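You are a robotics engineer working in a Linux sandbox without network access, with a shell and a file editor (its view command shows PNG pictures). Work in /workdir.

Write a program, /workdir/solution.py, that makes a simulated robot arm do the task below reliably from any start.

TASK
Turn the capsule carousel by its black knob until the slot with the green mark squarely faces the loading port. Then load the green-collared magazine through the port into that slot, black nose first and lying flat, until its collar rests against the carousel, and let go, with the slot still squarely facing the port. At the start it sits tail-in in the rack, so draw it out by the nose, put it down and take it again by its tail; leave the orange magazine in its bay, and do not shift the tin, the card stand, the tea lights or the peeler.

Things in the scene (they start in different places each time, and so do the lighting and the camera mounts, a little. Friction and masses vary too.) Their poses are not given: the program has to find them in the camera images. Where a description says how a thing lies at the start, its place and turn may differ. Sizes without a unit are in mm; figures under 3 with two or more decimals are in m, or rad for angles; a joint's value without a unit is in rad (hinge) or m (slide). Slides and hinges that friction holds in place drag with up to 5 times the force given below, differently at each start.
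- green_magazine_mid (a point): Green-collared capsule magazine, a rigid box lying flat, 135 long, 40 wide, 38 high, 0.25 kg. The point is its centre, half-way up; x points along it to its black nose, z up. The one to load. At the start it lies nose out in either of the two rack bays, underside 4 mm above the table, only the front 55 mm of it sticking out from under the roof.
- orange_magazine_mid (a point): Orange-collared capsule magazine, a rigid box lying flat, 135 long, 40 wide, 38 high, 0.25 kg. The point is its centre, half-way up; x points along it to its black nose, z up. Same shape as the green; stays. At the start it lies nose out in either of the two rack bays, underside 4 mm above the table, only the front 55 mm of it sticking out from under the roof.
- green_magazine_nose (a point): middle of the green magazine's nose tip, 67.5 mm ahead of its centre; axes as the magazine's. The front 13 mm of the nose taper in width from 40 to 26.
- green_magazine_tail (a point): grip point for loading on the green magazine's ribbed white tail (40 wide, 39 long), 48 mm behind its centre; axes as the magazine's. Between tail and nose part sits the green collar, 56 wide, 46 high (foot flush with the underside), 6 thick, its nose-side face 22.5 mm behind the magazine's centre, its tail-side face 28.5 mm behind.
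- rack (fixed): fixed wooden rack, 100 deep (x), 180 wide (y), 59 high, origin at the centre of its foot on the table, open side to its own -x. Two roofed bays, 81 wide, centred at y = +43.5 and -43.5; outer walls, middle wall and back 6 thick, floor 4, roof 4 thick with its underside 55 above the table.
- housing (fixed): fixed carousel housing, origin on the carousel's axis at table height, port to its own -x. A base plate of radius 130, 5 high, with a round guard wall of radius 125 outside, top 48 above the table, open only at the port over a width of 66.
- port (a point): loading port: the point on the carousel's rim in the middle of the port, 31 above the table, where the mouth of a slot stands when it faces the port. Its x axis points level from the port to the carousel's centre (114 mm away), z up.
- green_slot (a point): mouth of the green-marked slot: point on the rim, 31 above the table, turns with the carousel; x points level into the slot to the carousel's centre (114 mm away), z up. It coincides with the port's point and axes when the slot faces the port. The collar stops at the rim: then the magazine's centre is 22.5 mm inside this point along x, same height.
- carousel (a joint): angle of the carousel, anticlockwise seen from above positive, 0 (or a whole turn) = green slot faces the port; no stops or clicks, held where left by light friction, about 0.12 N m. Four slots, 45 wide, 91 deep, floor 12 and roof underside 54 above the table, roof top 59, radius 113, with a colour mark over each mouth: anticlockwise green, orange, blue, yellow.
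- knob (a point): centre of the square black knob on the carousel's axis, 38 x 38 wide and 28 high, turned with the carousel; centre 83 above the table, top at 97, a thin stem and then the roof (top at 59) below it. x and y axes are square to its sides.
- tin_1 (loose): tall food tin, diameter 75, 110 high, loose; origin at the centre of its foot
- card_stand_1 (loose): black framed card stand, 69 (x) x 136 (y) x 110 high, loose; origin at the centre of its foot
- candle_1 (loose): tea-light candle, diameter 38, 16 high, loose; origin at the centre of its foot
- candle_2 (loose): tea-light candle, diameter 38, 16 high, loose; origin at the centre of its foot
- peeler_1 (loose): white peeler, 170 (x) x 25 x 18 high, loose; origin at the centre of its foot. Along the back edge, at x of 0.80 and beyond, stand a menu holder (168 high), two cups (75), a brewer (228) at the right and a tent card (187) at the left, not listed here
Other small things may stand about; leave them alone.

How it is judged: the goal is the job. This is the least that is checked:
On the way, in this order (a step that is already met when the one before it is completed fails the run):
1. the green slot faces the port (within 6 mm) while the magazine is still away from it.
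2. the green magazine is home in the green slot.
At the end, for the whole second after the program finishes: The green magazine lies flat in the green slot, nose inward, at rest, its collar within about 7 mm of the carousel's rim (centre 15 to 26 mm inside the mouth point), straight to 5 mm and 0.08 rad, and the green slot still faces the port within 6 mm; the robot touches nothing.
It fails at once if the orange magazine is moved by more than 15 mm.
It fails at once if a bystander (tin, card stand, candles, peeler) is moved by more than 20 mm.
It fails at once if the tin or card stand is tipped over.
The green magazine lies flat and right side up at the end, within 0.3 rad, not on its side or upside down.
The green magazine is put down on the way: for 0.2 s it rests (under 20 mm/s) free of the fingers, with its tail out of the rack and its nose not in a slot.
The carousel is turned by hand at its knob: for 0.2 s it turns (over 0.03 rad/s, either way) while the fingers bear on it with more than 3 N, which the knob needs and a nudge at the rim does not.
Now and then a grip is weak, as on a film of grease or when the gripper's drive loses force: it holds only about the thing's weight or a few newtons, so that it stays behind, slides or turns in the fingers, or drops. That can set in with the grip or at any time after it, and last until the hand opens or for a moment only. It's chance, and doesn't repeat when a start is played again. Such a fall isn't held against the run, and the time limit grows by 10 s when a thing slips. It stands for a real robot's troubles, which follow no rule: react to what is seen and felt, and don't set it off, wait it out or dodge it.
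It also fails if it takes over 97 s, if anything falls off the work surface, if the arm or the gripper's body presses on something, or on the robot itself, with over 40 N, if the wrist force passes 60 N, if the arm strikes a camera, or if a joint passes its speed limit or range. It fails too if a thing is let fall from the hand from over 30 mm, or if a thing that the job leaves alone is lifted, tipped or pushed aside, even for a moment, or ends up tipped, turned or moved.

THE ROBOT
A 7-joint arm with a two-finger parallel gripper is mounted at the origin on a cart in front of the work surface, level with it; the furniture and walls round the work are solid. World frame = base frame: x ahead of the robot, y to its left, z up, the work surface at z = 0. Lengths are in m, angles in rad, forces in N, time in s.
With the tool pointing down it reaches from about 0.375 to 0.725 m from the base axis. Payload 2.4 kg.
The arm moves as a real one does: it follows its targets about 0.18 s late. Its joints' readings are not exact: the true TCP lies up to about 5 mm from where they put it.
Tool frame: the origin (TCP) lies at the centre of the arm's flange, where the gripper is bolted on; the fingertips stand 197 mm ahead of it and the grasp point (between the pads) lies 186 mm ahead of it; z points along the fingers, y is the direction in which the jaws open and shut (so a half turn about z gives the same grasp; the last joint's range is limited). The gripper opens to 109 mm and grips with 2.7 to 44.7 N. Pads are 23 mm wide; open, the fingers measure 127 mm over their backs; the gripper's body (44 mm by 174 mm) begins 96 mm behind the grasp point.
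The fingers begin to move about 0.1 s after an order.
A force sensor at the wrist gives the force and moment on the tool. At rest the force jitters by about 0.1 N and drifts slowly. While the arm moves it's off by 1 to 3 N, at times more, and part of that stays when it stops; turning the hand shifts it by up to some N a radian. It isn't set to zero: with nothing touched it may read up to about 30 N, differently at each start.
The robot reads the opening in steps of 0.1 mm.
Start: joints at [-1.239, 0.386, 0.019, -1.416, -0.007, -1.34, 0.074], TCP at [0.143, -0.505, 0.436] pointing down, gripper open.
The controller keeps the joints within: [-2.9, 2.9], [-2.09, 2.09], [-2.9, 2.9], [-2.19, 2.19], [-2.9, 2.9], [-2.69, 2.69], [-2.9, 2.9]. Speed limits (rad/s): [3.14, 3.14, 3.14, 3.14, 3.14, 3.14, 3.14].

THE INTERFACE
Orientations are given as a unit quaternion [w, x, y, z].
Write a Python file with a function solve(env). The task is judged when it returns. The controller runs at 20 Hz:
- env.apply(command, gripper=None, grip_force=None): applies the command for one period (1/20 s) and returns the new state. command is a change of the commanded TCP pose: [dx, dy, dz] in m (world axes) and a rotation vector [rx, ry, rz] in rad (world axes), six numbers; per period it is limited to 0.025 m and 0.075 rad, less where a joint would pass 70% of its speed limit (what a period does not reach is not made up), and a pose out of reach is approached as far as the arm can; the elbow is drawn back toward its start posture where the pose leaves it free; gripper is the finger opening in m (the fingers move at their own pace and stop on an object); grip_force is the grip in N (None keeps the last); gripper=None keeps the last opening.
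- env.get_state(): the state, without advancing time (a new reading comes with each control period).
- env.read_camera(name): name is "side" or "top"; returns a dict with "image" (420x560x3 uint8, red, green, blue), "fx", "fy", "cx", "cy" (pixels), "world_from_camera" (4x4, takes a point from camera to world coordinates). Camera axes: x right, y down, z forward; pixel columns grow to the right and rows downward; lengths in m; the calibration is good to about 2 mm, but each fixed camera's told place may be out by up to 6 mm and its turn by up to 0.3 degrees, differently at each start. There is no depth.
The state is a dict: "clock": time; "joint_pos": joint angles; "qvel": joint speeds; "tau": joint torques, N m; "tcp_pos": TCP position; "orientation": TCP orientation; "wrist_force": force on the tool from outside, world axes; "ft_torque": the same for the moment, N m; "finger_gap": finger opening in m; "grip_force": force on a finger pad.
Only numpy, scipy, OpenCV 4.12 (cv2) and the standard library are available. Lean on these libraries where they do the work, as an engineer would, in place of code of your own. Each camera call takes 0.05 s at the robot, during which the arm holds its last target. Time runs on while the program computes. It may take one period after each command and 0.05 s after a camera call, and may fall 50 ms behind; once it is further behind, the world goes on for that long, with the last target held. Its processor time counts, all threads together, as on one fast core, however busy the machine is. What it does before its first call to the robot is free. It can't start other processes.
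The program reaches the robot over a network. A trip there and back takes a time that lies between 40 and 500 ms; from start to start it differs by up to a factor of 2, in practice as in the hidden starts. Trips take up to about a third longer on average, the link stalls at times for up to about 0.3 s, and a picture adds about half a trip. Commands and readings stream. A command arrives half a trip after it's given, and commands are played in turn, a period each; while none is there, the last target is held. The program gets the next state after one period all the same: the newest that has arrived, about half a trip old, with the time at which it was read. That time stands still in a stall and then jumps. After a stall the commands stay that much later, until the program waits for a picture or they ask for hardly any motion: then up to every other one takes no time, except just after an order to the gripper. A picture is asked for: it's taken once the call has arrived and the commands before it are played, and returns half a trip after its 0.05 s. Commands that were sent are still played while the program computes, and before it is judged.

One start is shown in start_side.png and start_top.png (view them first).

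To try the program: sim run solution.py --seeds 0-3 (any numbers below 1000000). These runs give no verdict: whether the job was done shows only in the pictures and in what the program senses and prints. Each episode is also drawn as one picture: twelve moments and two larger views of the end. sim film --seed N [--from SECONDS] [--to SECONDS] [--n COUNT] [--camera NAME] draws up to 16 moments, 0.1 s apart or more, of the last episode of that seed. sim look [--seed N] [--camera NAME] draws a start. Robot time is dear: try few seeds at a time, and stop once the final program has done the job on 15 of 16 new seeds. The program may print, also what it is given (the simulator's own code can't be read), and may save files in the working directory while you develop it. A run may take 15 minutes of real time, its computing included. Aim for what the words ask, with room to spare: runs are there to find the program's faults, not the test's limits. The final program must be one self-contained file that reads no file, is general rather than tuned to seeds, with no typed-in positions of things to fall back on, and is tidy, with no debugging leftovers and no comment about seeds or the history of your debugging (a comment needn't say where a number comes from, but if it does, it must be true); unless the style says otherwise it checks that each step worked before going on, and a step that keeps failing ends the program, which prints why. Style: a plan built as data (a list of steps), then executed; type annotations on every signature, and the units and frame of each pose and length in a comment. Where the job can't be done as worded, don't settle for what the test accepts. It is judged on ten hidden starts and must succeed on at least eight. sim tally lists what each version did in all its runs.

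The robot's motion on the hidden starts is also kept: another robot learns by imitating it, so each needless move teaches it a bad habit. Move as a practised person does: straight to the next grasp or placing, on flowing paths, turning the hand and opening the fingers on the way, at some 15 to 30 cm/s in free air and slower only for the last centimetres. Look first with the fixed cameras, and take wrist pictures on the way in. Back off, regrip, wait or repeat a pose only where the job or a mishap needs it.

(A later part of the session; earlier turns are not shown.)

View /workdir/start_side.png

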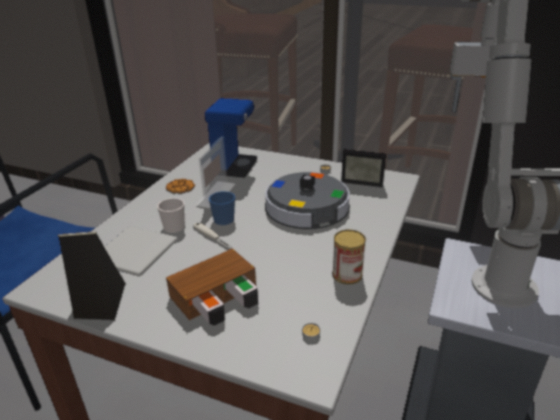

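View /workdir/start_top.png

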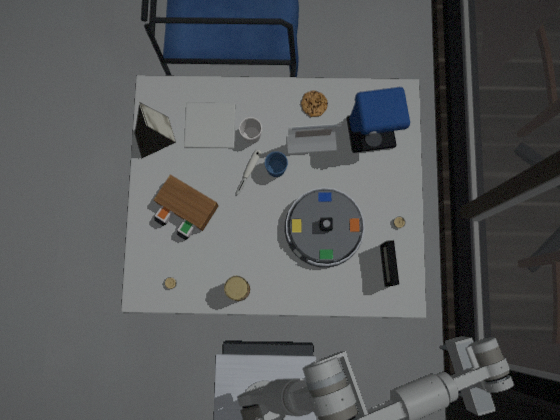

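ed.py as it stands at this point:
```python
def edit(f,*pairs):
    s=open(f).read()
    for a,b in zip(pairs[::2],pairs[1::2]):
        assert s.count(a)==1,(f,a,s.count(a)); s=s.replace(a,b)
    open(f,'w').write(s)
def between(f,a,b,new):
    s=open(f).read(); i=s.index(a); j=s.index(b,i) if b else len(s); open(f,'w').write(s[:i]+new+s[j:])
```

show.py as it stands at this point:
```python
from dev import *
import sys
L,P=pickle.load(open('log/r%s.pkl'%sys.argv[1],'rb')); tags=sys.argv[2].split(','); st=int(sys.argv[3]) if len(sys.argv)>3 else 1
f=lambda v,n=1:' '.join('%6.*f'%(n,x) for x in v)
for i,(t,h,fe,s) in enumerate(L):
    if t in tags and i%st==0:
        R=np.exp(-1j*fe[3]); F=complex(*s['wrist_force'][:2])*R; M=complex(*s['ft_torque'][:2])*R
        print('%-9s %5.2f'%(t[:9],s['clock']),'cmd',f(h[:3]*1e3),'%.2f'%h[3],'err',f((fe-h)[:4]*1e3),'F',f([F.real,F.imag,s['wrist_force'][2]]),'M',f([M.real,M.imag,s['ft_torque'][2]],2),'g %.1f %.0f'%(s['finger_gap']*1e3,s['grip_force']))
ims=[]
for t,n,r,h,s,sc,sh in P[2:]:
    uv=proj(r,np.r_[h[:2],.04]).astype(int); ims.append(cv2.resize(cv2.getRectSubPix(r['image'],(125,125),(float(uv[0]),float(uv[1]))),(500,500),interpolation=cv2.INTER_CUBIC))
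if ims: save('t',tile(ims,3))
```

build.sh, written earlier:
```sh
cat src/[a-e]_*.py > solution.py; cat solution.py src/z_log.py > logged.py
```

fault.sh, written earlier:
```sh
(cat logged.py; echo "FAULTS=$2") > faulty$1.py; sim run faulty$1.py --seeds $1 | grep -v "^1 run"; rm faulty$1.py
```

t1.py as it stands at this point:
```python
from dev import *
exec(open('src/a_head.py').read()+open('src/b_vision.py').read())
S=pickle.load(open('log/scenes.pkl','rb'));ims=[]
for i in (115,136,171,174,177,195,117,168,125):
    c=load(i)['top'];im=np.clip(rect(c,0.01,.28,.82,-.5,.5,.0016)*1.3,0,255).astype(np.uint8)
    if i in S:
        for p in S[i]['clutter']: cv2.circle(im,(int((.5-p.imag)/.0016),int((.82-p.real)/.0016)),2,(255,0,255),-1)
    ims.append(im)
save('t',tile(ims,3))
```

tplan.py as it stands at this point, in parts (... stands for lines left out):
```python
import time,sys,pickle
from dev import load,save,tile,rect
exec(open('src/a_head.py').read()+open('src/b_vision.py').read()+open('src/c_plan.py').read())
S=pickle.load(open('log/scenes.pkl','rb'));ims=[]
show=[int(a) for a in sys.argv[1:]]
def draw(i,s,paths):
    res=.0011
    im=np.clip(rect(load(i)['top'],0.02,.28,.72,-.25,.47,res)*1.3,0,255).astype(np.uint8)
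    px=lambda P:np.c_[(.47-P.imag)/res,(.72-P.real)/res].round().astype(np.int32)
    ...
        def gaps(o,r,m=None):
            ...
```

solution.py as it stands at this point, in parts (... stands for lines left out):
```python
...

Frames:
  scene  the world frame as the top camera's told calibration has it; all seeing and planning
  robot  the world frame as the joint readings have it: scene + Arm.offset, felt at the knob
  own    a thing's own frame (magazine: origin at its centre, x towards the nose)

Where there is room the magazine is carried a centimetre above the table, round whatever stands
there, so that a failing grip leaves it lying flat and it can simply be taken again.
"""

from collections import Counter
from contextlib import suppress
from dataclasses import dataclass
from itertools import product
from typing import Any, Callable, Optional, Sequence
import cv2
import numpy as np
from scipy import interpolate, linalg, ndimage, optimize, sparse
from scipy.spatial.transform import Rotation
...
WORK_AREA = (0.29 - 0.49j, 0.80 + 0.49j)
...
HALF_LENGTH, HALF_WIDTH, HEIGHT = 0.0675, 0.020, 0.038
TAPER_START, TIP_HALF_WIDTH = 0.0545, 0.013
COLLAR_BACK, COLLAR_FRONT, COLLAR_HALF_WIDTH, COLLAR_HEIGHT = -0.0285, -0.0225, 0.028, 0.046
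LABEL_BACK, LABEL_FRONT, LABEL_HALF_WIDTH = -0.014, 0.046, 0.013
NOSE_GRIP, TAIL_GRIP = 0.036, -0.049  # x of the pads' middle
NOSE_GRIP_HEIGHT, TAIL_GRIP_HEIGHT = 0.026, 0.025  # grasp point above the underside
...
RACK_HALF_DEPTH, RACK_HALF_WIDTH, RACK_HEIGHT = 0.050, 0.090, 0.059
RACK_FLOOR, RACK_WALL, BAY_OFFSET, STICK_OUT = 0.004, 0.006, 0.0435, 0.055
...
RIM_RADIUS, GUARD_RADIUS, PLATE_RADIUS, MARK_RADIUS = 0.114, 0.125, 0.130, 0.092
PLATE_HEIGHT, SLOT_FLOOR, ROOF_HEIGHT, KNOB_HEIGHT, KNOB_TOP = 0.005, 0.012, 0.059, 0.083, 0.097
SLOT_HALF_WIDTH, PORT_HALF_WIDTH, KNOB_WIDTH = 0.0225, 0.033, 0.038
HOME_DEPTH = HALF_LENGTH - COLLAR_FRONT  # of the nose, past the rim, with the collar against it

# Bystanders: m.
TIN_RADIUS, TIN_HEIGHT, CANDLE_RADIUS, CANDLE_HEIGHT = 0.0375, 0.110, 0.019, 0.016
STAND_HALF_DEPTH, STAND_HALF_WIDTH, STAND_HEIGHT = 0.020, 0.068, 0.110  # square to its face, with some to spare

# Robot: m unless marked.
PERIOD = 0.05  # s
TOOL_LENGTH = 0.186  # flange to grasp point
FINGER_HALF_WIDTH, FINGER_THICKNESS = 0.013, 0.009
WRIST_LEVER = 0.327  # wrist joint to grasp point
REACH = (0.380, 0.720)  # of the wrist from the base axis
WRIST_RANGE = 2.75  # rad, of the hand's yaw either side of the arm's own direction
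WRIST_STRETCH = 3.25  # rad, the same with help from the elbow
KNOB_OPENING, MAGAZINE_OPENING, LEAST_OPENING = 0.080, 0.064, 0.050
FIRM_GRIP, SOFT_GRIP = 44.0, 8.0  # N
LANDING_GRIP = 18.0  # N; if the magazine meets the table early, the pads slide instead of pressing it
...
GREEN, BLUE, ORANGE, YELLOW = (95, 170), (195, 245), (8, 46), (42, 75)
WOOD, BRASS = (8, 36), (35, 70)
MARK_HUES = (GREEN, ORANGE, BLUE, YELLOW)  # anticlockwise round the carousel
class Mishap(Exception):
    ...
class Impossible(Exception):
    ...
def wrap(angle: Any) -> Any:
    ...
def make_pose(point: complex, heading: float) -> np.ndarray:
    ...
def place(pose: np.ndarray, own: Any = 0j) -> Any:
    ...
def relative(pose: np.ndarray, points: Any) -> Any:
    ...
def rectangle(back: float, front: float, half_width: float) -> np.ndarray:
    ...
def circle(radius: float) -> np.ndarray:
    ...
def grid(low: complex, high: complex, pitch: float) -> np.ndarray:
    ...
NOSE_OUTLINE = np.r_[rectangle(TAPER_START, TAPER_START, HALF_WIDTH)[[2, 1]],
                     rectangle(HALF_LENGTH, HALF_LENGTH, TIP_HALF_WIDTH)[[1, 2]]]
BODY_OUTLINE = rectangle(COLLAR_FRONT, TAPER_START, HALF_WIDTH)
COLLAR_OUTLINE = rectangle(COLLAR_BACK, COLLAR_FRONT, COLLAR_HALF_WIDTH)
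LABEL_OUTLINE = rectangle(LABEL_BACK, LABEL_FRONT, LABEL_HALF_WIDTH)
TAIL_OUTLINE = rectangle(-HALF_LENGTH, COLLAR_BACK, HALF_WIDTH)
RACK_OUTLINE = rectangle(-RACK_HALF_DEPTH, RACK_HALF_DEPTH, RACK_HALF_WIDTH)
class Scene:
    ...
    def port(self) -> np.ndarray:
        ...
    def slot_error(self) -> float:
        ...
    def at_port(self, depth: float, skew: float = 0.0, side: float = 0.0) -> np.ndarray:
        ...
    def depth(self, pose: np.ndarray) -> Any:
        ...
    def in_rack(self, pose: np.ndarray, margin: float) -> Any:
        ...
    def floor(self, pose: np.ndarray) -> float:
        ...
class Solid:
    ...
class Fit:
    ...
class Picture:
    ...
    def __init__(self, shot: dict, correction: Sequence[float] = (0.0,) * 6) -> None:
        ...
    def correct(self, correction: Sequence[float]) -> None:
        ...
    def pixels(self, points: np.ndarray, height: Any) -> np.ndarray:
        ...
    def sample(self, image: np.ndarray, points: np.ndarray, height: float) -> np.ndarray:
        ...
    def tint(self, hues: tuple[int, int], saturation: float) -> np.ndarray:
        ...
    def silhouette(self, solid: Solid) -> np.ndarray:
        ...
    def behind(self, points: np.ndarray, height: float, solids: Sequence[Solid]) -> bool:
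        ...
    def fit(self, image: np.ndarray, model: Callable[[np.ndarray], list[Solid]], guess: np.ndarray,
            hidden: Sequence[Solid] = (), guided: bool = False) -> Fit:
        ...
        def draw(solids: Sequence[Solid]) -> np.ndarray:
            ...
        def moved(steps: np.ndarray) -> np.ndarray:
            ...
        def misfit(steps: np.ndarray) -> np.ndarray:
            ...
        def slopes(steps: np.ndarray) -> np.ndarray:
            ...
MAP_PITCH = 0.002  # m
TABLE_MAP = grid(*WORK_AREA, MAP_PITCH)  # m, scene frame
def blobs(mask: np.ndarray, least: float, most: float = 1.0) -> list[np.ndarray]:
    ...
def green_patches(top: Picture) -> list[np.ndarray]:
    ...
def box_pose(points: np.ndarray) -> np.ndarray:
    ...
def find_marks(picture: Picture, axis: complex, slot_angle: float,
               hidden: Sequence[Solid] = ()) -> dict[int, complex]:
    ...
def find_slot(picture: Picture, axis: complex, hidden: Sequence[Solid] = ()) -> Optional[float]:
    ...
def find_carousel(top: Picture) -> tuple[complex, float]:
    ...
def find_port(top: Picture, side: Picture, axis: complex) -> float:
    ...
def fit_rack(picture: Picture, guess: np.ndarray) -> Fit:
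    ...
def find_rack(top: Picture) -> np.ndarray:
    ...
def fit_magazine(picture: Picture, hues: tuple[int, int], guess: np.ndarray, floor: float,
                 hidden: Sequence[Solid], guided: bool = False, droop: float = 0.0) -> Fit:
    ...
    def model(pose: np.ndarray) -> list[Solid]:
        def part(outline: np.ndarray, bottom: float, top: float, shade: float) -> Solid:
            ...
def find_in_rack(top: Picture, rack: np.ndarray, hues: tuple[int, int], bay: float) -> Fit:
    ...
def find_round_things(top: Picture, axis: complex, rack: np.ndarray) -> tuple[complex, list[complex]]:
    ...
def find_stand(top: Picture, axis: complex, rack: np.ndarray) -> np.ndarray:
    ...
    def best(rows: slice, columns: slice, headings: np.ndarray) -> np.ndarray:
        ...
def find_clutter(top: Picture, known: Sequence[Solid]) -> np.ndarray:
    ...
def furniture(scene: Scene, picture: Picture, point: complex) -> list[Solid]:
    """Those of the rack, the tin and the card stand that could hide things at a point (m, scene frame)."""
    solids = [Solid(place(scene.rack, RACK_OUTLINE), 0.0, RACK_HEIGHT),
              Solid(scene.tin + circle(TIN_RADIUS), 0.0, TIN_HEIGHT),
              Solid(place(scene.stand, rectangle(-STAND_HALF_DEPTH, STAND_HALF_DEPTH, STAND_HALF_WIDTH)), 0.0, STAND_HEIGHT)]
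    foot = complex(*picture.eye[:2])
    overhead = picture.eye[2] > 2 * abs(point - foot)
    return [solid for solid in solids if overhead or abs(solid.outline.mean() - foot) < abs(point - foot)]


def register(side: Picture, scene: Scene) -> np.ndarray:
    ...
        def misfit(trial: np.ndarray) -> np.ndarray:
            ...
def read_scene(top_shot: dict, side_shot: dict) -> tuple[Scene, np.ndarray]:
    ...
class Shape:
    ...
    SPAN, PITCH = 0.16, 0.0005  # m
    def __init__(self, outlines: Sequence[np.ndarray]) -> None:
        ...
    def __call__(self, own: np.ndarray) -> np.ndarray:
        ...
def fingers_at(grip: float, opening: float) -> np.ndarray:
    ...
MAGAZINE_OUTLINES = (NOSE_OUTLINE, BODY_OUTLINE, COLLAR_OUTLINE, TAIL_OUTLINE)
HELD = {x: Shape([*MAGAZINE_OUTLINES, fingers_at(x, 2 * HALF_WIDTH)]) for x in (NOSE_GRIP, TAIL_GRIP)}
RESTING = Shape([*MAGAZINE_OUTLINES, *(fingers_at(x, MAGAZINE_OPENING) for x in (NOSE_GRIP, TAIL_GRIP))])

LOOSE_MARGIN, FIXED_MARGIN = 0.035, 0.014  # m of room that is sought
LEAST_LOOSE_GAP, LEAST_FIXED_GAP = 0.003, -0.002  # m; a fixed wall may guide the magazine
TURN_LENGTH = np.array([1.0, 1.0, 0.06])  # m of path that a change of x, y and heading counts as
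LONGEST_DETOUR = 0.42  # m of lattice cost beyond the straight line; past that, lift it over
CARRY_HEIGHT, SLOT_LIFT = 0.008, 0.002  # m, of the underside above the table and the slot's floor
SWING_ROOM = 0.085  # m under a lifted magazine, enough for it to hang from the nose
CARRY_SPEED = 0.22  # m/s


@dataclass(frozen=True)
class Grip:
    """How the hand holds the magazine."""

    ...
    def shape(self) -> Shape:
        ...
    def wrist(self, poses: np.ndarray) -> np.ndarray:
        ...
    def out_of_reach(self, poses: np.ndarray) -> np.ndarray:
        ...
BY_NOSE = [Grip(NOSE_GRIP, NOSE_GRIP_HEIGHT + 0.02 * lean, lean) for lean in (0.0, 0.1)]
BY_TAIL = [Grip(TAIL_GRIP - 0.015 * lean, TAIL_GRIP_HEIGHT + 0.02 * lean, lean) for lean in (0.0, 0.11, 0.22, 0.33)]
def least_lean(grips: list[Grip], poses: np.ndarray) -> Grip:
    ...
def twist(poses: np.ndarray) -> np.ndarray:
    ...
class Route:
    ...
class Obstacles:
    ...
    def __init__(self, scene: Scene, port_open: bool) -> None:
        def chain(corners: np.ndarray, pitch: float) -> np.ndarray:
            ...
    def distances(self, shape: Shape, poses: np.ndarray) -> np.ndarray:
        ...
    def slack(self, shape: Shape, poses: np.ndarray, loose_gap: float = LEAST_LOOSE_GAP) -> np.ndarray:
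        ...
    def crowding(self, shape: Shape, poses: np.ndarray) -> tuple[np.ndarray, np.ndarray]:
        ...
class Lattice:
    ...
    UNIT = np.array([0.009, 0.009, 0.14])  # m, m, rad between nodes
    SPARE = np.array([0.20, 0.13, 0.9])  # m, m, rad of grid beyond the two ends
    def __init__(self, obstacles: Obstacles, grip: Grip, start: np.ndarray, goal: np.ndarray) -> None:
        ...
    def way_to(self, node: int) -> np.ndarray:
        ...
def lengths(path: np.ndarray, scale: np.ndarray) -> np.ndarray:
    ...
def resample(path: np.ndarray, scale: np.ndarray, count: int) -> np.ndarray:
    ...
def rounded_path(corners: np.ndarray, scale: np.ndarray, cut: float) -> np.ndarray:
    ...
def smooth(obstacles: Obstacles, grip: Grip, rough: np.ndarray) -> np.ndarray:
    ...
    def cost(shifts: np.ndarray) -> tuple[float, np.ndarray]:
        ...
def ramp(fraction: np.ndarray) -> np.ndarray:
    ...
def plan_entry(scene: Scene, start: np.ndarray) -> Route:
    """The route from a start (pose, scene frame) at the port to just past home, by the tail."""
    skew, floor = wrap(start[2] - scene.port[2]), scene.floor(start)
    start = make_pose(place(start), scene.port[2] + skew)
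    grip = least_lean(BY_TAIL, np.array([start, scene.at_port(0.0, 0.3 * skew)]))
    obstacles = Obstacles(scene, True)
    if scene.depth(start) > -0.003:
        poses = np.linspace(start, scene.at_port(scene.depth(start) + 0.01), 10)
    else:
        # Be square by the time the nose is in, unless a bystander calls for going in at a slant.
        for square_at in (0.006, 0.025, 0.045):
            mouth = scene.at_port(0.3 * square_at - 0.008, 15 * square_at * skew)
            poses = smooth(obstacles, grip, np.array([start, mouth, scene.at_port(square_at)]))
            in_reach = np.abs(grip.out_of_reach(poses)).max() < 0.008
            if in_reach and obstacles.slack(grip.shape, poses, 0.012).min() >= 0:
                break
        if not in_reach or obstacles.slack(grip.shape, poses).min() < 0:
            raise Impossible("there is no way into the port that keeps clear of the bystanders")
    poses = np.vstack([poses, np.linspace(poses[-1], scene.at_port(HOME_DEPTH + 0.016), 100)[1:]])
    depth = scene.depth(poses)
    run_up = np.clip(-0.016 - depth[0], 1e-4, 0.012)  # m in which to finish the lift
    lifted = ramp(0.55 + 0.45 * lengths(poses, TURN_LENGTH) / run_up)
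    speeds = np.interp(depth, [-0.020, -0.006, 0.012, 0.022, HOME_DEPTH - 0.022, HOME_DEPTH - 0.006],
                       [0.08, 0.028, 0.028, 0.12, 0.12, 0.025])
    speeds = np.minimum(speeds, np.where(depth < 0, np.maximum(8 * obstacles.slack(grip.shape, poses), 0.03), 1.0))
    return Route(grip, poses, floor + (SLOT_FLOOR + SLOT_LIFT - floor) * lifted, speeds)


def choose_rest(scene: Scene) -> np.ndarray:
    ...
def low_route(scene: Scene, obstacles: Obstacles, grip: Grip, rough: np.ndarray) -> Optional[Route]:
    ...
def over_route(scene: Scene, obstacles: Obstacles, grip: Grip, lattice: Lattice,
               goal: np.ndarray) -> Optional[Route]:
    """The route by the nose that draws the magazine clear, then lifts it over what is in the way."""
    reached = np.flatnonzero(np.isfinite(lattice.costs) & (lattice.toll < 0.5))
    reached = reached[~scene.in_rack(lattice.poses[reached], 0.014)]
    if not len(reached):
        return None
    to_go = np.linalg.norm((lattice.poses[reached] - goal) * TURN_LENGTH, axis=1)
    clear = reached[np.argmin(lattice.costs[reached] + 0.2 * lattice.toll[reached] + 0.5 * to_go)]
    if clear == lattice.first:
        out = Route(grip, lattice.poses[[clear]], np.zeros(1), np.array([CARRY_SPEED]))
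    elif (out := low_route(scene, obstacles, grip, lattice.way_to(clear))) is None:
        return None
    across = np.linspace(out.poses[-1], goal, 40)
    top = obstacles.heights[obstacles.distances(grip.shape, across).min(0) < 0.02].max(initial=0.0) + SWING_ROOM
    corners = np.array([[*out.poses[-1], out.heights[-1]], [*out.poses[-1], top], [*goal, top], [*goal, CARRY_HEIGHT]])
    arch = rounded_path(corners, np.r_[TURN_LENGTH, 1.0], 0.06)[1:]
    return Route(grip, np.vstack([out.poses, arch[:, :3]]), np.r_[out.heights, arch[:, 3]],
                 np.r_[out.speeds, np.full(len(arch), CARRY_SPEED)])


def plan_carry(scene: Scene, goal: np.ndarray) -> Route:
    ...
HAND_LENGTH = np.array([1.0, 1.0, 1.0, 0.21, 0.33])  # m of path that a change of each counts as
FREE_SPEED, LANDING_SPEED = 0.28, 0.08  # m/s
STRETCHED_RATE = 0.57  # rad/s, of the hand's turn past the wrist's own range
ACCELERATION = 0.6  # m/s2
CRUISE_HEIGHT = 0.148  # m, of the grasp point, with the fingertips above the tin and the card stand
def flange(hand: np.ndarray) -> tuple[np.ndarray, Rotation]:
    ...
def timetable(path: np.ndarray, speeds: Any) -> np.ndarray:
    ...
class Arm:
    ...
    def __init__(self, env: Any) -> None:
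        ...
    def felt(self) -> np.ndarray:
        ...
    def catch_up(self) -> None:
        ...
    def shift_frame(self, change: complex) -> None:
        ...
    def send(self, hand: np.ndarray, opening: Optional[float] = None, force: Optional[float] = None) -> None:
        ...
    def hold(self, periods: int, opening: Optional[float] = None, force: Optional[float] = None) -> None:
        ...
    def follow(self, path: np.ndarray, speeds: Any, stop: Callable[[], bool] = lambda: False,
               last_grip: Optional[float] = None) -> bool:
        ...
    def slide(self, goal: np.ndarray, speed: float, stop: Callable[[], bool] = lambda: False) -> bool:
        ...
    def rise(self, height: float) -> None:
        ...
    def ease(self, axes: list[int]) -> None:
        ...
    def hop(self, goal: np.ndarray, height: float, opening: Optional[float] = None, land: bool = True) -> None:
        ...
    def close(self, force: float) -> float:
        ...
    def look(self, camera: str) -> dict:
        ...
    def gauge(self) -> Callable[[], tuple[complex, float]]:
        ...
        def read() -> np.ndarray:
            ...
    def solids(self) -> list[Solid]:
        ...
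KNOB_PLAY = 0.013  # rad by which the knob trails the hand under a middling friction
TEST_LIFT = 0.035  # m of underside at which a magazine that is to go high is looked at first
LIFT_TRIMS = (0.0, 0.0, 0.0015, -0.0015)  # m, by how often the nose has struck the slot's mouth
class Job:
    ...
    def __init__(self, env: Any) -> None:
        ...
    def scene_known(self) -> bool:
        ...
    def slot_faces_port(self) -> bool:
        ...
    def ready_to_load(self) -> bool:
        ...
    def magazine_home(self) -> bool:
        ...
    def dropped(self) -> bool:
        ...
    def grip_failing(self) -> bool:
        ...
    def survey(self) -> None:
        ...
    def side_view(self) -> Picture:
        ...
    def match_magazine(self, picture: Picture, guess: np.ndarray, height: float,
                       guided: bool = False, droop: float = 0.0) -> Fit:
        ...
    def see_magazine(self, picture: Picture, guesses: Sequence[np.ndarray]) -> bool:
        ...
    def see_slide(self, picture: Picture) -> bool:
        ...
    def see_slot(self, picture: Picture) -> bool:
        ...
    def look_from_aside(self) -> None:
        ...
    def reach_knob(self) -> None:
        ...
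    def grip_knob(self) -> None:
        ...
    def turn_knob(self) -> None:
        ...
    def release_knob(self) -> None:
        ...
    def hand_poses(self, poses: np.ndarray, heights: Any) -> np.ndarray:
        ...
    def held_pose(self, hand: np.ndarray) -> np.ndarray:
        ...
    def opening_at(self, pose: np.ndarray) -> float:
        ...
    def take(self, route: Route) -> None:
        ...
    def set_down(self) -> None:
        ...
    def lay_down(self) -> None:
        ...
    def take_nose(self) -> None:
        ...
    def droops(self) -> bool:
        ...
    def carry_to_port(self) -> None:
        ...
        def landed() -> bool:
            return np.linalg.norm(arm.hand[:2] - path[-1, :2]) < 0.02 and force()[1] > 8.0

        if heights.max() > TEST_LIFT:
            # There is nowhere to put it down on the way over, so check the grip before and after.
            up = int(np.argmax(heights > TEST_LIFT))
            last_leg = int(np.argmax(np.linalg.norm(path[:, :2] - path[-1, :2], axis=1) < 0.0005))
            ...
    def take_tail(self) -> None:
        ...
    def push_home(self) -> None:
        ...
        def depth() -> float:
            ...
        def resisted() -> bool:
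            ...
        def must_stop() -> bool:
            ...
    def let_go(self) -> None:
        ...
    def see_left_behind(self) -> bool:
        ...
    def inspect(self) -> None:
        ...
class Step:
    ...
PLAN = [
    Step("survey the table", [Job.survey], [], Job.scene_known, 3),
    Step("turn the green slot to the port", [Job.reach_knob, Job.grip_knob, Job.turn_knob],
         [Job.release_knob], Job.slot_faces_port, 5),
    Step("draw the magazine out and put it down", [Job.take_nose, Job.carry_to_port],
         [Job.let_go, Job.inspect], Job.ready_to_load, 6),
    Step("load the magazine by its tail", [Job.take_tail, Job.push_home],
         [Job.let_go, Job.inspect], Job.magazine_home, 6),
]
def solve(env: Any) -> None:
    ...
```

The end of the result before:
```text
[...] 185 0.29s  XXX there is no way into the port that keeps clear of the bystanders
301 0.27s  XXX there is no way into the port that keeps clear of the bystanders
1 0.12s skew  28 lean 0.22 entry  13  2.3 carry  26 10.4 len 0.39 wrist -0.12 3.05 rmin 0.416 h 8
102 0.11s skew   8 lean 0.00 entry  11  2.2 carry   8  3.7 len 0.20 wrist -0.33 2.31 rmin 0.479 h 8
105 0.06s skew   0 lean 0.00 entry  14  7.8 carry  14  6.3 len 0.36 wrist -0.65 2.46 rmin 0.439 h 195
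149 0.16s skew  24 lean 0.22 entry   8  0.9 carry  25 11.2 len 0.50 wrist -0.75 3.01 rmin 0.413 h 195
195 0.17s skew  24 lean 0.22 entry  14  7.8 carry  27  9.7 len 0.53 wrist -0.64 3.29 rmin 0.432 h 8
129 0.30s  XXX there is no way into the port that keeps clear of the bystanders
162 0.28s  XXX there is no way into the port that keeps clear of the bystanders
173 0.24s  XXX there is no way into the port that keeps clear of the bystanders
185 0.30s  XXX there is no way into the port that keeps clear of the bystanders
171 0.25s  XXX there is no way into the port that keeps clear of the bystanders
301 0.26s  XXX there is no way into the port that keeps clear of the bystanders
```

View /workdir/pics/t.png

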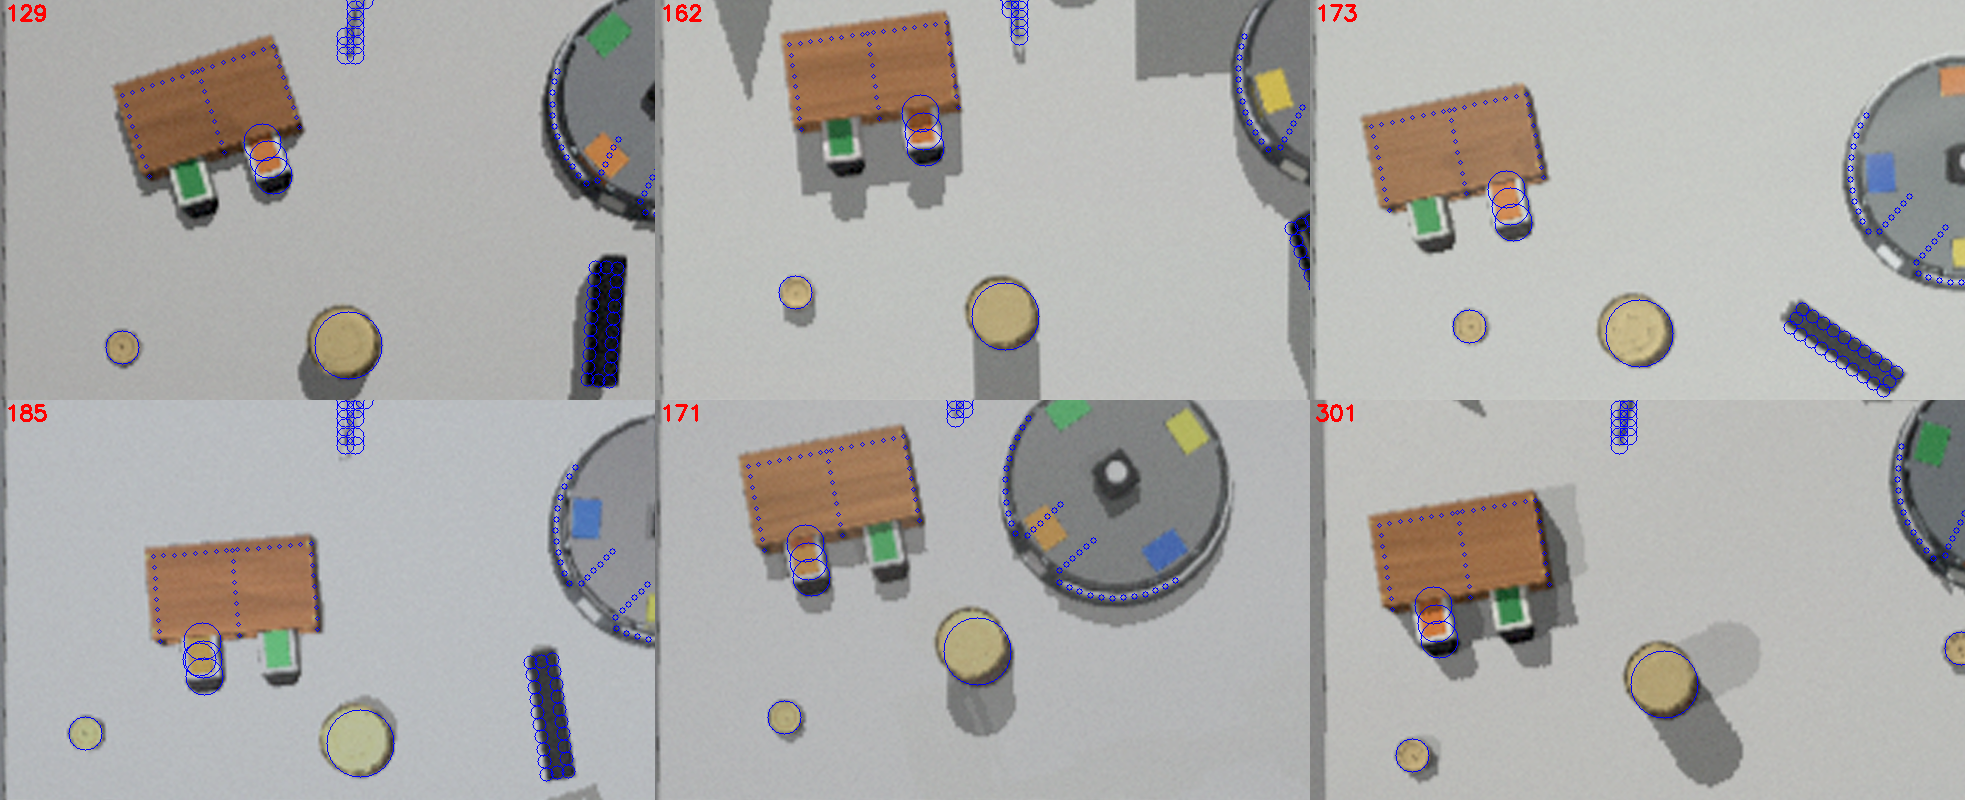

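```bash
cd /workdir && export OMP_NUM_THREADS=1; python - <<'E'
import pickle
exec(open('solution.py').read())
S=pickle.load(open('log/scenes.pkl','rb'))
for i in (3,116,129,162,171,173,185,301,149,102,1):
    s=Scene(**S[i]); o=Obstacles(s,True); r=relative(s.port,o.centres[o.loose]); rad=o.radii[o.loose]
    m=(r.real>-.135-rad)&(r.real<0); k=np.argsort((np.abs(r.imag)-rad)+~m)[:3]
    print(i,[(round(r[j].real*1e3),round((abs(r[j].imag)-rad[j])*1e3)) for j in k if m[j]])
E
```

```text
3 [(-86, -6), (-63, -2), (-58, -1)]
116 [(-53, -7), (-53, -7), (-66, -1)]
129 [(-81, 6), (-81, 6), (-93, 11)]
162 [(-66, 20), (-66, 20), (-57, 28)]
171 [(-121, -5)]
173 [(-110, -3), (-135, -2), (-134, 0)]
185 [(-85, -7), (-103, -3), (-95, -2)]
301 [(-79, 15), (-116, 65), (-116, 65)]
149 [(-142, -9)]
102 []
1 [(-165, -18), (-128, 205), (-116, 218)]
```

```bash
cd /workdir && export OMP_NUM_THREADS=1; python - <<'E'
from ed import *
edit('src/e_job.py',"last_leg = int(np.argmax(np.linalg.norm(path[:, :2] - path[-1, :2], axis=1) < 0.0005))","last_leg = np.flatnonzero(heights > heights.max() - ARCH_BEND)[-1]")
edit('src/c_plan.py',"np.r_[TURN_LENGTH, 1.0], 0.06)[1:]","np.r_[TURN_LENGTH, 1.0], ARCH_BEND)[1:]","CARRY_SPEED = 0.22","ARCH_BEND = 0.06  # m over which the way up and the way down round off into the way across\nCARRY_SPEED = 0.22")
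edit('src/a_head.py',"STAND_HALF_DEPTH, STAND_HALF_WIDTH, STAND_HEIGHT = 0.020, 0.068, 0.110  # square to its face, with some to spare","STAND_HALF_WIDTH, STAND_HEIGHT = 0.068, 0.110\nSTAND_HALF_DEPTH = 0.020  # square to its face, with some to spare",
"""there, so that a failing grip leaves it lying flat and it can simply be taken again.
""","""there, so that a failing grip leaves it lying flat and it can simply be taken again. Otherwise it
is lifted over. If a bystander blocks the port, the program says so and leaves everything as it is.
""")
E
sh build.sh; awk 'length>120' solution.py; sim run solution.py --seeds 310-313
```

```text
              Solid(place(scene.stand, rectangle(-STAND_HALF_DEPTH, STAND_HALF_DEPTH, STAND_HALF_WIDTH)), 0.0, STAND_HEIGHT)]
seed 310: ran (31.08 s, 0.35 s of it while the program computed)
  peaks (forces smoothed over 0.04 s; joint_speed as a share of its limit): {'wrist_N': 37.67, 'joint_speed': 0.4}
  printed:
    While trying to load the magazine by its tail: the magazine stuck with its nose 11 mm past the rim.
    Done: the green magazine is seen 91 mm deep in its slot (home is 90), and the slot 1.1 mm off the port.
seed 311: ran (26.07 s, 0.4 s of it while the program computed)
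  peaks (forces smoothed over 0.04 s; joint_speed as a share of its limit): {'wrist_N': 17.33, 'joint_speed': 0.46}
  printed:
    Done: the green magazine is seen 91 mm deep in its slot (home is 90), and the slot 1.7 mm off the port.
seed 312: ran (28.84 s, 0.38 s of it while the program computed)
  peaks (forces smoothed over 0.04 s; joint_speed as a share of its limit): {'wrist_N': 13.46, 'joint_speed': 0.43}
  printed:
    Done: the green magazine is seen 91 mm deep in its slot (home is 90), and the slot 1.6 mm off the port.
seed 313: ran (23.83 s, 0.36 s of it while the program computed)
  peaks (forces smoothed over 0.04 s; joint_speed as a share of its limit): {'wrist_N': 16.97, 'joint_speed': 0.4}
  printed:
    Done: the green magazine is seen 92 mm deep in its slot (home is 90), and the slot 1.6 mm off the port.
seed 310 drawn, picture: /workdir/pics/film_60_310.png
seed 311 drawn, picture: /workdir/pics/film_60_311.png
seed 312 drawn, picture: /workdir/pics/film_60_312.png
seed 313 drawn, picture: /workdir/pics/film_60_313.png
4 run
```

```bash
cd /workdir && sim film --seed 310 --from 16 --to 25 --n 16 --camera side; python - <<'E'
import cv2,numpy as np
ims=[cv2.imread('pics/film_60_%d.png'%s)[675:] for s in range(310,314)]
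cv2.imwrite('pics/t.png',np.vstack(ims))
E
```

View /workdir/pics/t.png

```text
picture: /workdir/pics/part_3_310.png
```

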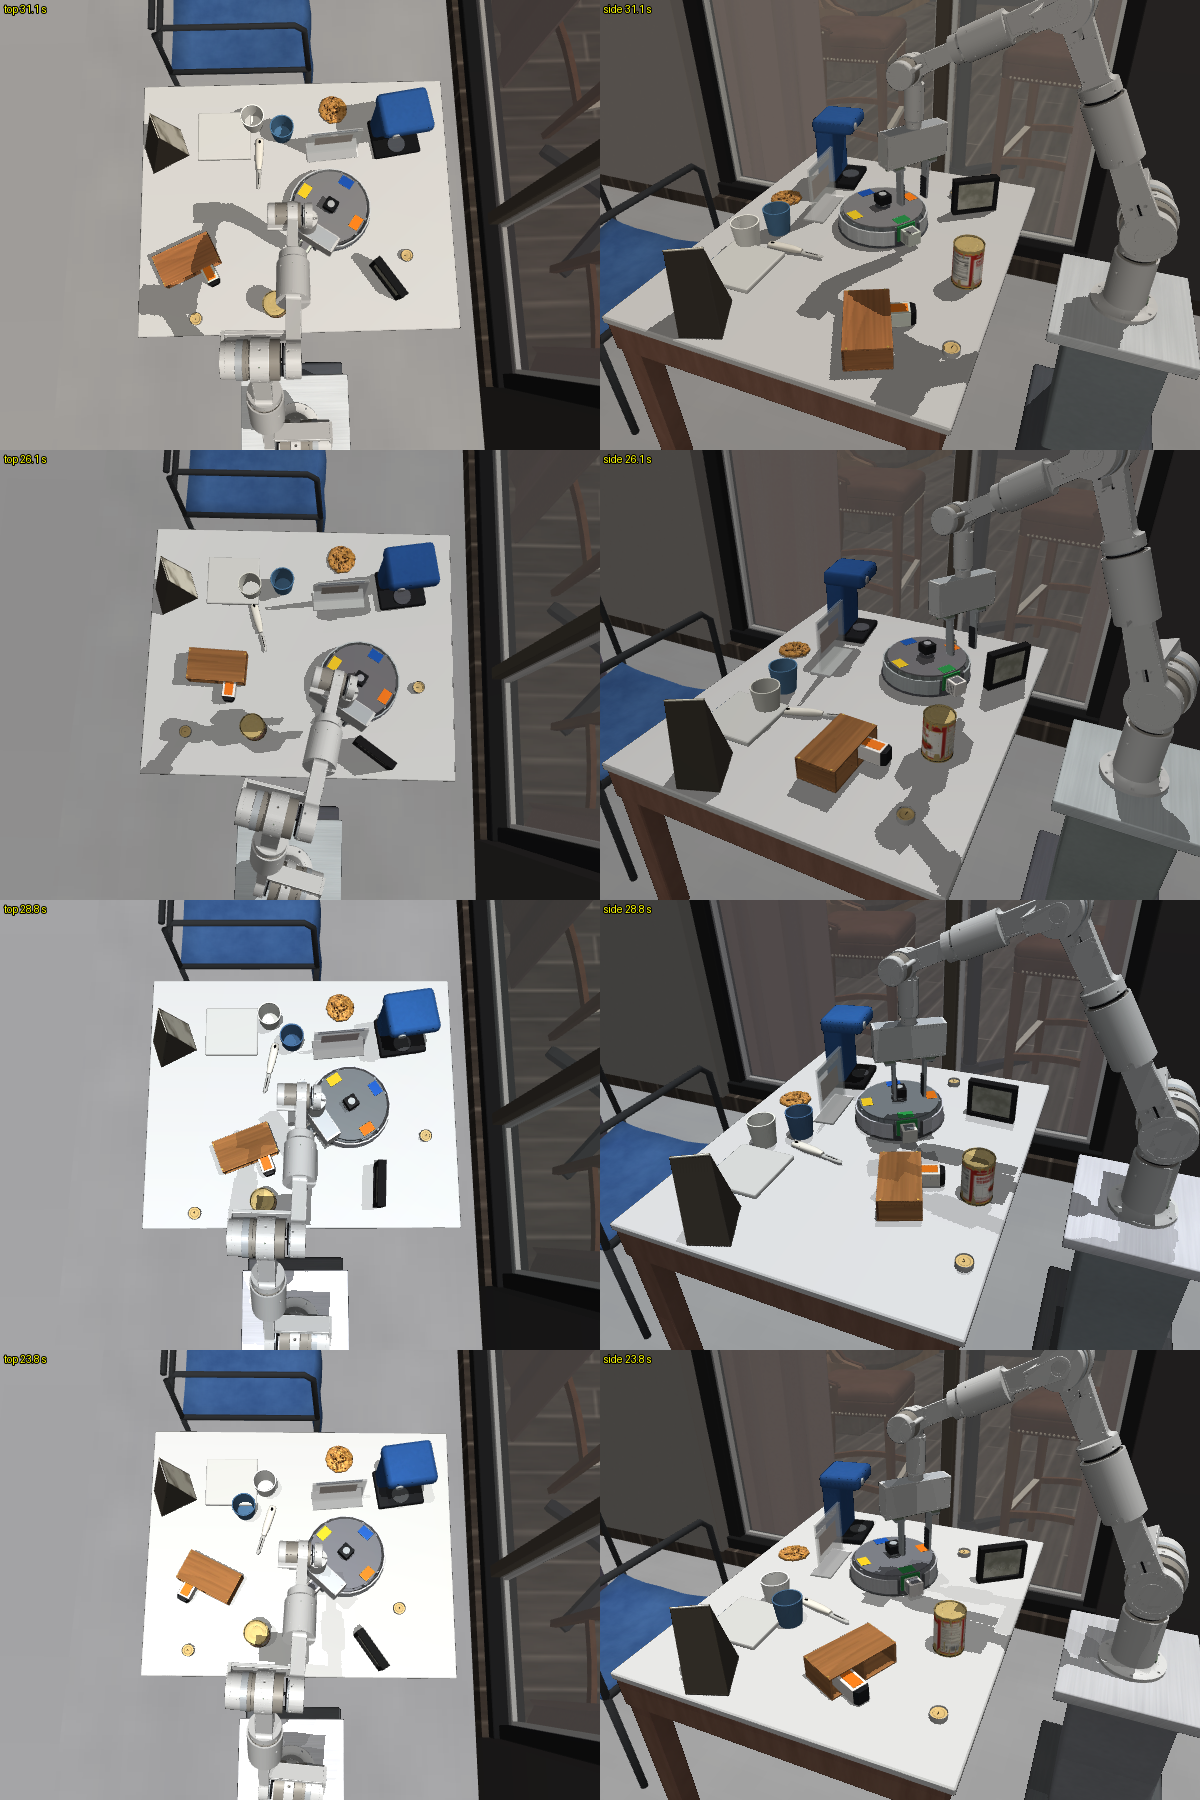

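```bash
cd /workdir && export OMP_NUM_THREADS=1; python show.py 30 push_home 2 2>/dev/null | sed -n 12,30p | cut -c1-135; sh fault.sh 310 "[('push_home',0.0,99,'grease')]"; python show.py 32 push_home 1 2>/dev/null | sed -n 14,44p | cut -c1-135
```

```text
push_home 36.35 cmd  449.9 -123.0   39.0 2.32 err   -5.8    3.3    1.3   -3.5 F   -4.6   -7.1    6.2 M   0.20  -0.50  -0.16 g 39.8 44
push_home 36.45 cmd  451.8 -125.1   39.0 2.32 err   -5.6    3.8    1.3   -0.1 F   -4.3   -7.4    6.1 M   0.21  -0.50  -0.16 g 39.8 44
push_home 36.55 cmd  453.7 -127.2   39.0 2.32 err   -5.5    4.2    1.2    0.5 F   -4.4   -7.4    5.4 M   0.21  -0.50  -0.17 g 39.8 44
push_home 36.65 cmd  456.7 -130.4   39.0 2.32 err   -6.5    5.5    1.2    0.8 F   -4.2   -7.5    5.4 M   0.22  -0.50  -0.17 g 39.8 44
push_home 36.75 cmd  462.8 -137.0   39.0 2.32 err  -10.5   10.0    1.2    1.1 F   -4.7   -6.6    5.3 M   0.24  -0.54  -0.16 g 39.8 44
push_home 36.85 cmd  470.8 -145.6   39.0 2.32 err  -15.0   16.1    1.3   -0.8 F    1.3   -5.7    8.1 M   0.50  -1.35  -0.22 g 40.0 44
push_home 36.95 cmd  479.0 -154.4   39.0 2.32 err  -19.5   21.8    0.8    1.3 F    9.7   -7.5   12.8 M   0.08  -3.25  -0.17 g 40.0 44
push_home 37.05 cmd  475.5 -150.7   39.0 2.32 err  -15.3   16.3   -0.4    4.6 F   29.6   -7.2   23.5 M  -0.05  -6.61  -0.19 g 40.0 44
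push_home 37.15 cmd  460.5 -134.5   39.0 2.32 err   -0.7    0.7   -2.2    4.1 F   31.1   -6.7   23.6 M   0.11  -7.17  -0.23 g 40.0 44
push_home 37.25 cmd  459.7 -133.7   39.0 2.32 err    0.3    0.5   -2.7    0.0 F   12.5   -5.6   13.2 M   0.52  -3.62  -0.36 g 40.0 44
push_home 37.35 cmd  455.9 -129.6   39.0 2.32 err    4.3   -3.8   -1.7    0.4 F    1.6   -6.2    9.2 M   0.36  -1.63  -0.25 g 40.0 44
push_home 37.45 cmd  450.6 -123.8   39.0 2.32 err    9.7   -9.9   -0.6    0.8 F   -5.0   -6.4    6.4 M   0.24  -0.35  -0.17 g 40.0 44
push_home 37.55 cmd  445.1 -117.9   39.0 2.32 err   14.2  -15.0    0.3    1.9 F   -4.7   -6.0    7.1 M   0.23  -0.34  -0.17 g 40.0 44
push_home 37.65 cmd  439.7 -112.0   39.0 2.32 err   12.3  -16.9    0.6   -4.1 F   -4.7   -7.5    6.5 M   0.21  -0.41  -0.17 g 40.0 44
push_home 37.75 cmd  434.2 -106.2   39.0 2.32 err   11.3  -15.5    0.8    0.1 F   -4.3   -6.9    6.1 M   0.23  -0.38  -0.17 g 40.0 44
push_home 37.85 cmd  428.9 -100.3   39.0 2.32 err   11.2  -14.6    1.1   -0.2 F   -4.4   -7.0    6.3 M   0.25  -0.34  -0.16 g 40.0 44
push_home 37.95 cmd  425.0  -96.1   39.0 2.32 err   10.0  -12.5    1.2   -0.8 F   -4.0   -7.0    7.0 M   0.22  -0.39  -0.18 g 40.0 44
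push_home 38.05 cmd  424.1  -95.2   39.0 2.32 err    5.4   -7.3    1.3    0.2 F   -4.7   -6.7    6.1 M   0.25  -0.39  -0.18 g 40.0 44
push_home 38.15 cmd  424.1  -95.2   39.0 2.32 err    2.1   -2.4    1.3    1.8 F   -4.4   -8.5    6.4 M   0.06  -0.51  -0.16 g 40.0 44
seed 310: ran (30.42 s, 0.39 s of it while the program computed)
  peaks (forces smoothed over 0.04 s; joint_speed as a share of its limit): {'wrist_N': 15.32, 'joint_speed': 0.51}
  printed:
    0.3 survey axis 0.6528 -0.1232 turn -113 skew 0 h 8
    6.9 turn_knob offset -3.3 0.2 grip 44
    7.3 release_knob slot err mm -0.4
    16.0 carry_to_port grip 18 []
    16.4 inspect seen-held -2.0 -0.0 0.0deg depth -34.0 match ['0.95/0.78'] slot -0.4
       inject ('push_home', 0.0, 99, 'grease')
    21.4 push_home depth -4.2 lean 0.00 lift 12.9 grip 44
    While trying to load the magazine by its tail: the magazine stuck with its nose -4 mm past the rim.
    22.9 inspect seen-held -7.9 -0.0 0.0deg depth -39.9 match ['0.95/1.00'] slot -0.6
    27.6 push_home depth 89.8 lean 0.00 lift 13.6 grip 44
    29.0 inspect seen-held 1.6 -0.0 0.0deg depth 91.4 match ['0.98/0.48'] slot -1.1
    Done: the green magazine is seen 91 mm deep in its slot (home is 90), and the slot 1.1 mm off the port.
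    log 32
seed 310 drawn, picture: /workdir/pics/film_61_310.png
push_home 19.15 cmd  456.5   11.6   39.0 2.54 err  -14.3    9.2   -0.6   -0.3 F  -17.7   14.5   -3.7 M  -0.12  -0.01   1.12 g 40.0 44
push_home 19.20 cmd  457.8   10.7   39.0 2.54 err  -12.3    8.2    0.9    0.0 F  -17.4   14.8   -4.1 M  -0.12  -0.00   1.10 g 40.0 44
push_home 19.25 cmd  459.0    9.9   39.0 2.54 err  -10.8    7.1    1.7    0.3 F  -17.4   14.2   -4.8 M  -0.12  -0.01   1.11 g 40.0 44
push_home 19.30 cmd  460.2    9.1   39.0 2.54 err   -9.6    6.2    1.9    0.5 F  -15.3   14.1   -2.8 M  -0.16  -0.42   1.11 g 40.0 44
push_home 19.35 cmd  461.3    8.3   39.0 2.54 err   -9.1    5.6    1.9    1.3 F  -12.6   14.1   -2.9 M  -0.23  -0.97   1.14 g 40.0 44
push_home 19.40 cmd  462.5    7.5   39.0 2.54 err  -10.3    6.1    1.5    3.2 F  -12.5   14.3   -2.6 M  -0.15  -1.06   1.13 g 40.0 44
push_home 19.45 cmd  463.6    6.7   39.0 2.54 err  -10.4    6.3    1.2    3.5 F  -13.2   14.2   -2.4 M  -0.15  -1.03   1.13 g 40.0 44
push_home 19.50 cmd  464.8    5.9   39.0 2.54 err  -10.0    6.0    1.1    3.7 F  -12.9   14.0   -2.1 M  -0.15  -1.04   1.14 g 40.0 44
push_home 19.55 cmd  465.9    5.1   39.0 2.54 err   -9.9    5.9    1.1    3.7 F  -12.4   14.1   -2.3 M  -0.16  -1.03   1.12 g 40.0 44
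push_home 19.60 cmd  467.1    4.3   39.0 2.54 err   -9.8    5.9    1.0    3.8 F  -13.0   13.8   -2.2 M  -0.16  -1.04   1.12 g 40.0 44
push_home 19.65 cmd  468.2    3.5   39.0 2.54 err   -9.8    5.9    1.0    3.8 F  -10.2   13.5   -1.2 M  -0.21  -1.50   1.15 g 40.0 44
push_home 19.70 cmd  469.4    2.7   39.0 2.54 err  -10.4    6.3    0.9    3.9 F   -8.3   14.0   -0.5 M  -0.22  -1.87   1.14 g 40.0 44
push_home 19.75 cmd  465.9    4.8   39.0 2.54 err   -6.9    4.2    0.7    4.0 F   -6.4   14.1   -0.1 M  -0.25  -2.26   1.15 g 40.0 44
push_home 19.80 cmd  462.4    6.9   39.0 2.54 err   -3.4    2.0    0.4    4.2 F   -4.8   13.9    0.5 M  -0.26  -2.63   1.14 g 40.0 44
push_home 19.85 cmd  459.0    9.0   39.0 2.54 err    0.1   -0.1    0.1    4.5 F   -4.4   13.6    0.8 M  -0.30  -2.79   1.15 g 40.0 44
push_home 19.90 cmd  459.0    9.2   39.0 2.54 err    0.0   -0.2   -0.1    4.7 F   -5.0   13.7    0.2 M  -0.40  -2.73   1.21 g 40.0 44
push_home 19.95 cmd  458.7    9.8   39.0 2.54 err    0.3   -1.0   -0.1    5.0 F   -7.0   14.2   -0.9 M  -0.25  -2.25   1.14 g 40.0 44
push_home 20.00 cmd  457.1   11.2   39.0 2.54 err    1.8   -2.1   -0.3    4.5 F  -10.0   13.7   -2.3 M  -0.25  -1.58   1.15 g 40.0 44
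push_home 20.05 cmd  454.4   13.1   39.0 2.54 err    4.4   -4.0   -0.5    4.8 F  -12.5   13.9   -3.2 M  -0.27  -1.14   1.17 g 40.0 44
push_home 20.10 cmd  451.1   15.3   39.0 2.54 err    7.6   -6.2   -0.4    4.7 F  -14.5   13.8   -3.9 M  -0.25  -0.74   1.17 g 40.0 44
push_home 20.15 cmd  447.8   17.6   39.0 2.54 err   10.8   -8.4   -0.3    4.2 F  -16.9   13.4   -4.8 M  -0.20  -0.27   1.15 g 40.0 44
push_home 20.20 cmd  444.5   19.8   39.0 2.54 err   14.0  -10.6   -0.0    2.9 F  -18.4   14.0   -4.4 M  -0.14  -0.00   1.12 g 40.0 44
push_home 20.25 cmd  441.4   22.0   39.0 2.54 err   16.7  -12.6    0.4    0.4 F  -18.7   13.1   -5.3 M  -0.21   0.06   1.12 g 40.0 44
push_home 20.30 cmd  438.8   23.8   39.0 2.54 err   17.8  -13.9    0.6   -2.7 F  -19.2   14.7   -5.6 M   0.01   0.14   1.12 g 40.0 44
push_home 20.35 cmd  437.2   24.9   39.0 2.54 err   16.1  -14.4    0.8   -6.0 F  -18.3   14.1   -5.5 M  -0.09  -0.04   1.13 g 40.0 44
push_home 20.40 cmd  436.6   25.3   39.0 2.54 err   12.2  -12.5    1.0   -7.9 F  -17.5   14.7   -5.2 M  -0.10  -0.05   1.13 g 40.0 44
push_home 20.45 cmd  436.4   25.4   39.0 2.54 err    8.8   -9.6    0.9   -5.8 F  -17.9   14.5   -5.4 M  -0.12  -0.04   1.12 g 40.0 44
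push_home 20.50 cmd  436.4   25.4   39.0 2.54 err    6.2   -6.8    1.1   -5.0 F  -17.4   14.8   -5.2 M  -0.09  -0.06   1.12 g 40.0 44
push_home 20.55 cmd  436.4   25.4   38.9 2.54 err    3.7   -4.0    1.3   -1.9 F  -18.0   14.8   -5.1 M  -0.07  -0.07   1.12 g 40.0 44
push_home 20.60 cmd  436.4   25.4   38.5 2.54 err    1.8   -1.2    1.7    2.0 F  -17.7   14.0   -4.9 M  -0.19  -0.08   1.19 g 40.0 44
push_home 20.65 cmd  436.4   25.4   37.9 2.54 err    0.8    0.1    2.4    7.9 F  -17.6   14.5   -5.2 M  -0.12  -0.04   1.12 g 40.0 44
```

```bash
cd /workdir && export OMP_NUM_THREADS=1; python - <<'E'
from ed import *
edit('src/c_plan.py',"""    speeds = np.interp(depth, [-0.020, -0.006, 0.012, 0.022, HOME_DEPTH - 0.022, HOME_DEPTH - 0.006],
                       [0.08, 0.028, 0.028, 0.12, 0.12, 0.025])
""","""    # Go slowly until even a hand that has slid up to the collar would have felt the nose catch.
    speeds = np.interp(depth, [-0.020, -0.006, 0.030, 0.038, HOME_DEPTH - 0.020, HOME_DEPTH - 0.006],
                       [0.08, 0.030, 0.040, 0.09, 0.09, 0.025])
""")
edit('src/b_vision.py',"""    solids = [Solid(place(scene.rack, RACK_OUTLINE), 0.0, RACK_HEIGHT),
""","""    stand = rectangle(-STAND_HALF_DEPTH, STAND_HALF_DEPTH, STAND_HALF_WIDTH)
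    solids = [Solid(place(scene.rack, RACK_OUTLINE), 0.0, RACK_HEIGHT),
""","Solid(place(scene.stand, rectangle(-STAND_HALF_DEPTH, STAND_HALF_DEPTH, STAND_HALF_WIDTH)), 0.0","Solid(place(scene.stand, stand), 0.0")
E
sh build.sh; awk 'length>120' solution.py; md5sum solution.py; sim run solution.py --seeds 400-403 | grep -v peaks_ ; sim run solution.py --seeds 404-407
```

```text
b271360c09d832ee868381a791004c3d  solution.py
seed 400: ran (1.9 s, 0.24 s of it while the program computed)
  peaks (forces smoothed over 0.04 s; joint_speed as a share of its limit): {'wrist_N': 0.01, 'joint_speed': 0.0}
  printed:
    Stopped: there is no way into the port that keeps clear of the bystanders.
seed 401: ran (22.62 s, 0.38 s of it while the program computed)
  peaks (forces smoothed over 0.04 s; joint_speed as a share of its limit): {'wrist_N': 14.22, 'joint_speed': 0.39}
  printed:
    Done: the green magazine is seen 90 mm deep in its slot (home is 90), and the slot 0.7 mm off the port.
seed 402: ran (21.97 s, 0.32 s of it while the program computed)
  peaks (forces smoothed over 0.04 s; joint_speed as a share of its limit): {'wrist_N': 13.79, 'joint_speed': 0.4}
  printed:
    Done: the green magazine is seen 92 mm deep in its slot (home is 90), and the slot 0.6 mm off the port.
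seed 403: ran (27.64 s, 0.32 s of it while the program computed)
  peaks (forces smoothed over 0.04 s; joint_speed as a share of its limit): {'wrist_N': 14.04, 'joint_speed': 0.46}
  printed:
    Done: the green magazine is seen 91 mm deep in its slot (home is 90), and the slot 0.3 mm off the port.
seed 401 drawn, picture: /workdir/pics/film_65_401.png
seed 402 drawn, picture: /workdir/pics/film_65_402.png
seed 403 drawn, picture: /workdir/pics/film_65_403.png
4 run
seed 404: ran (25.08 s, 0.4 s of it while the program computed)
  peaks (forces smoothed over 0.04 s; joint_speed as a share of its limit): {'wrist_N': 12.42, 'joint_speed': 0.41}
  printed:
    Done: the green magazine is seen 94 mm deep in its slot (home is 90), and the slot 0.2 mm off the port.
seed 405: ran (24.34 s, 0.36 s of it while the program computed)
  peaks (forces smoothed over 0.04 s; joint_speed as a share of its limit): {'wrist_N': 13.67, 'joint_speed': 0.42}
  printed:
    Done: the green magazine is seen 92 mm deep in its slot (home is 90), and the slot 0.2 mm off the port.
seed 406: ran (23.7 s, 0.37 s of it while the program computed)
  peaks (forces smoothed over 0.04 s; joint_speed as a share of its limit): {'wrist_N': 16.48, 'joint_speed': 0.44}
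  printed:
    Done: the green magazine is seen 91 mm deep in its slot (home is 90), and the slot 0.7 mm off the port.
seed 407: ran (29.16 s, 0.47 s of it while the program computed)
  peaks (forces smoothed over 0.04 s; joint_speed as a share of its limit): {'wrist_N': 20.41, 'joint_speed': 0.39}
  printed:
    Done: the green magazine is seen 92 mm deep in its slot (home is 90), and the slot 0.3 mm off the port.
seed 404 drawn, picture: /workdir/pics/film_69_404.png
seed 405 drawn, picture: /workdir/pics/film_69_405.png
seed 406 drawn, picture: /workdir/pics/film_69_406.png
seed 407 drawn, picture: /workdir/pics/film_69_407.png
4 run
```

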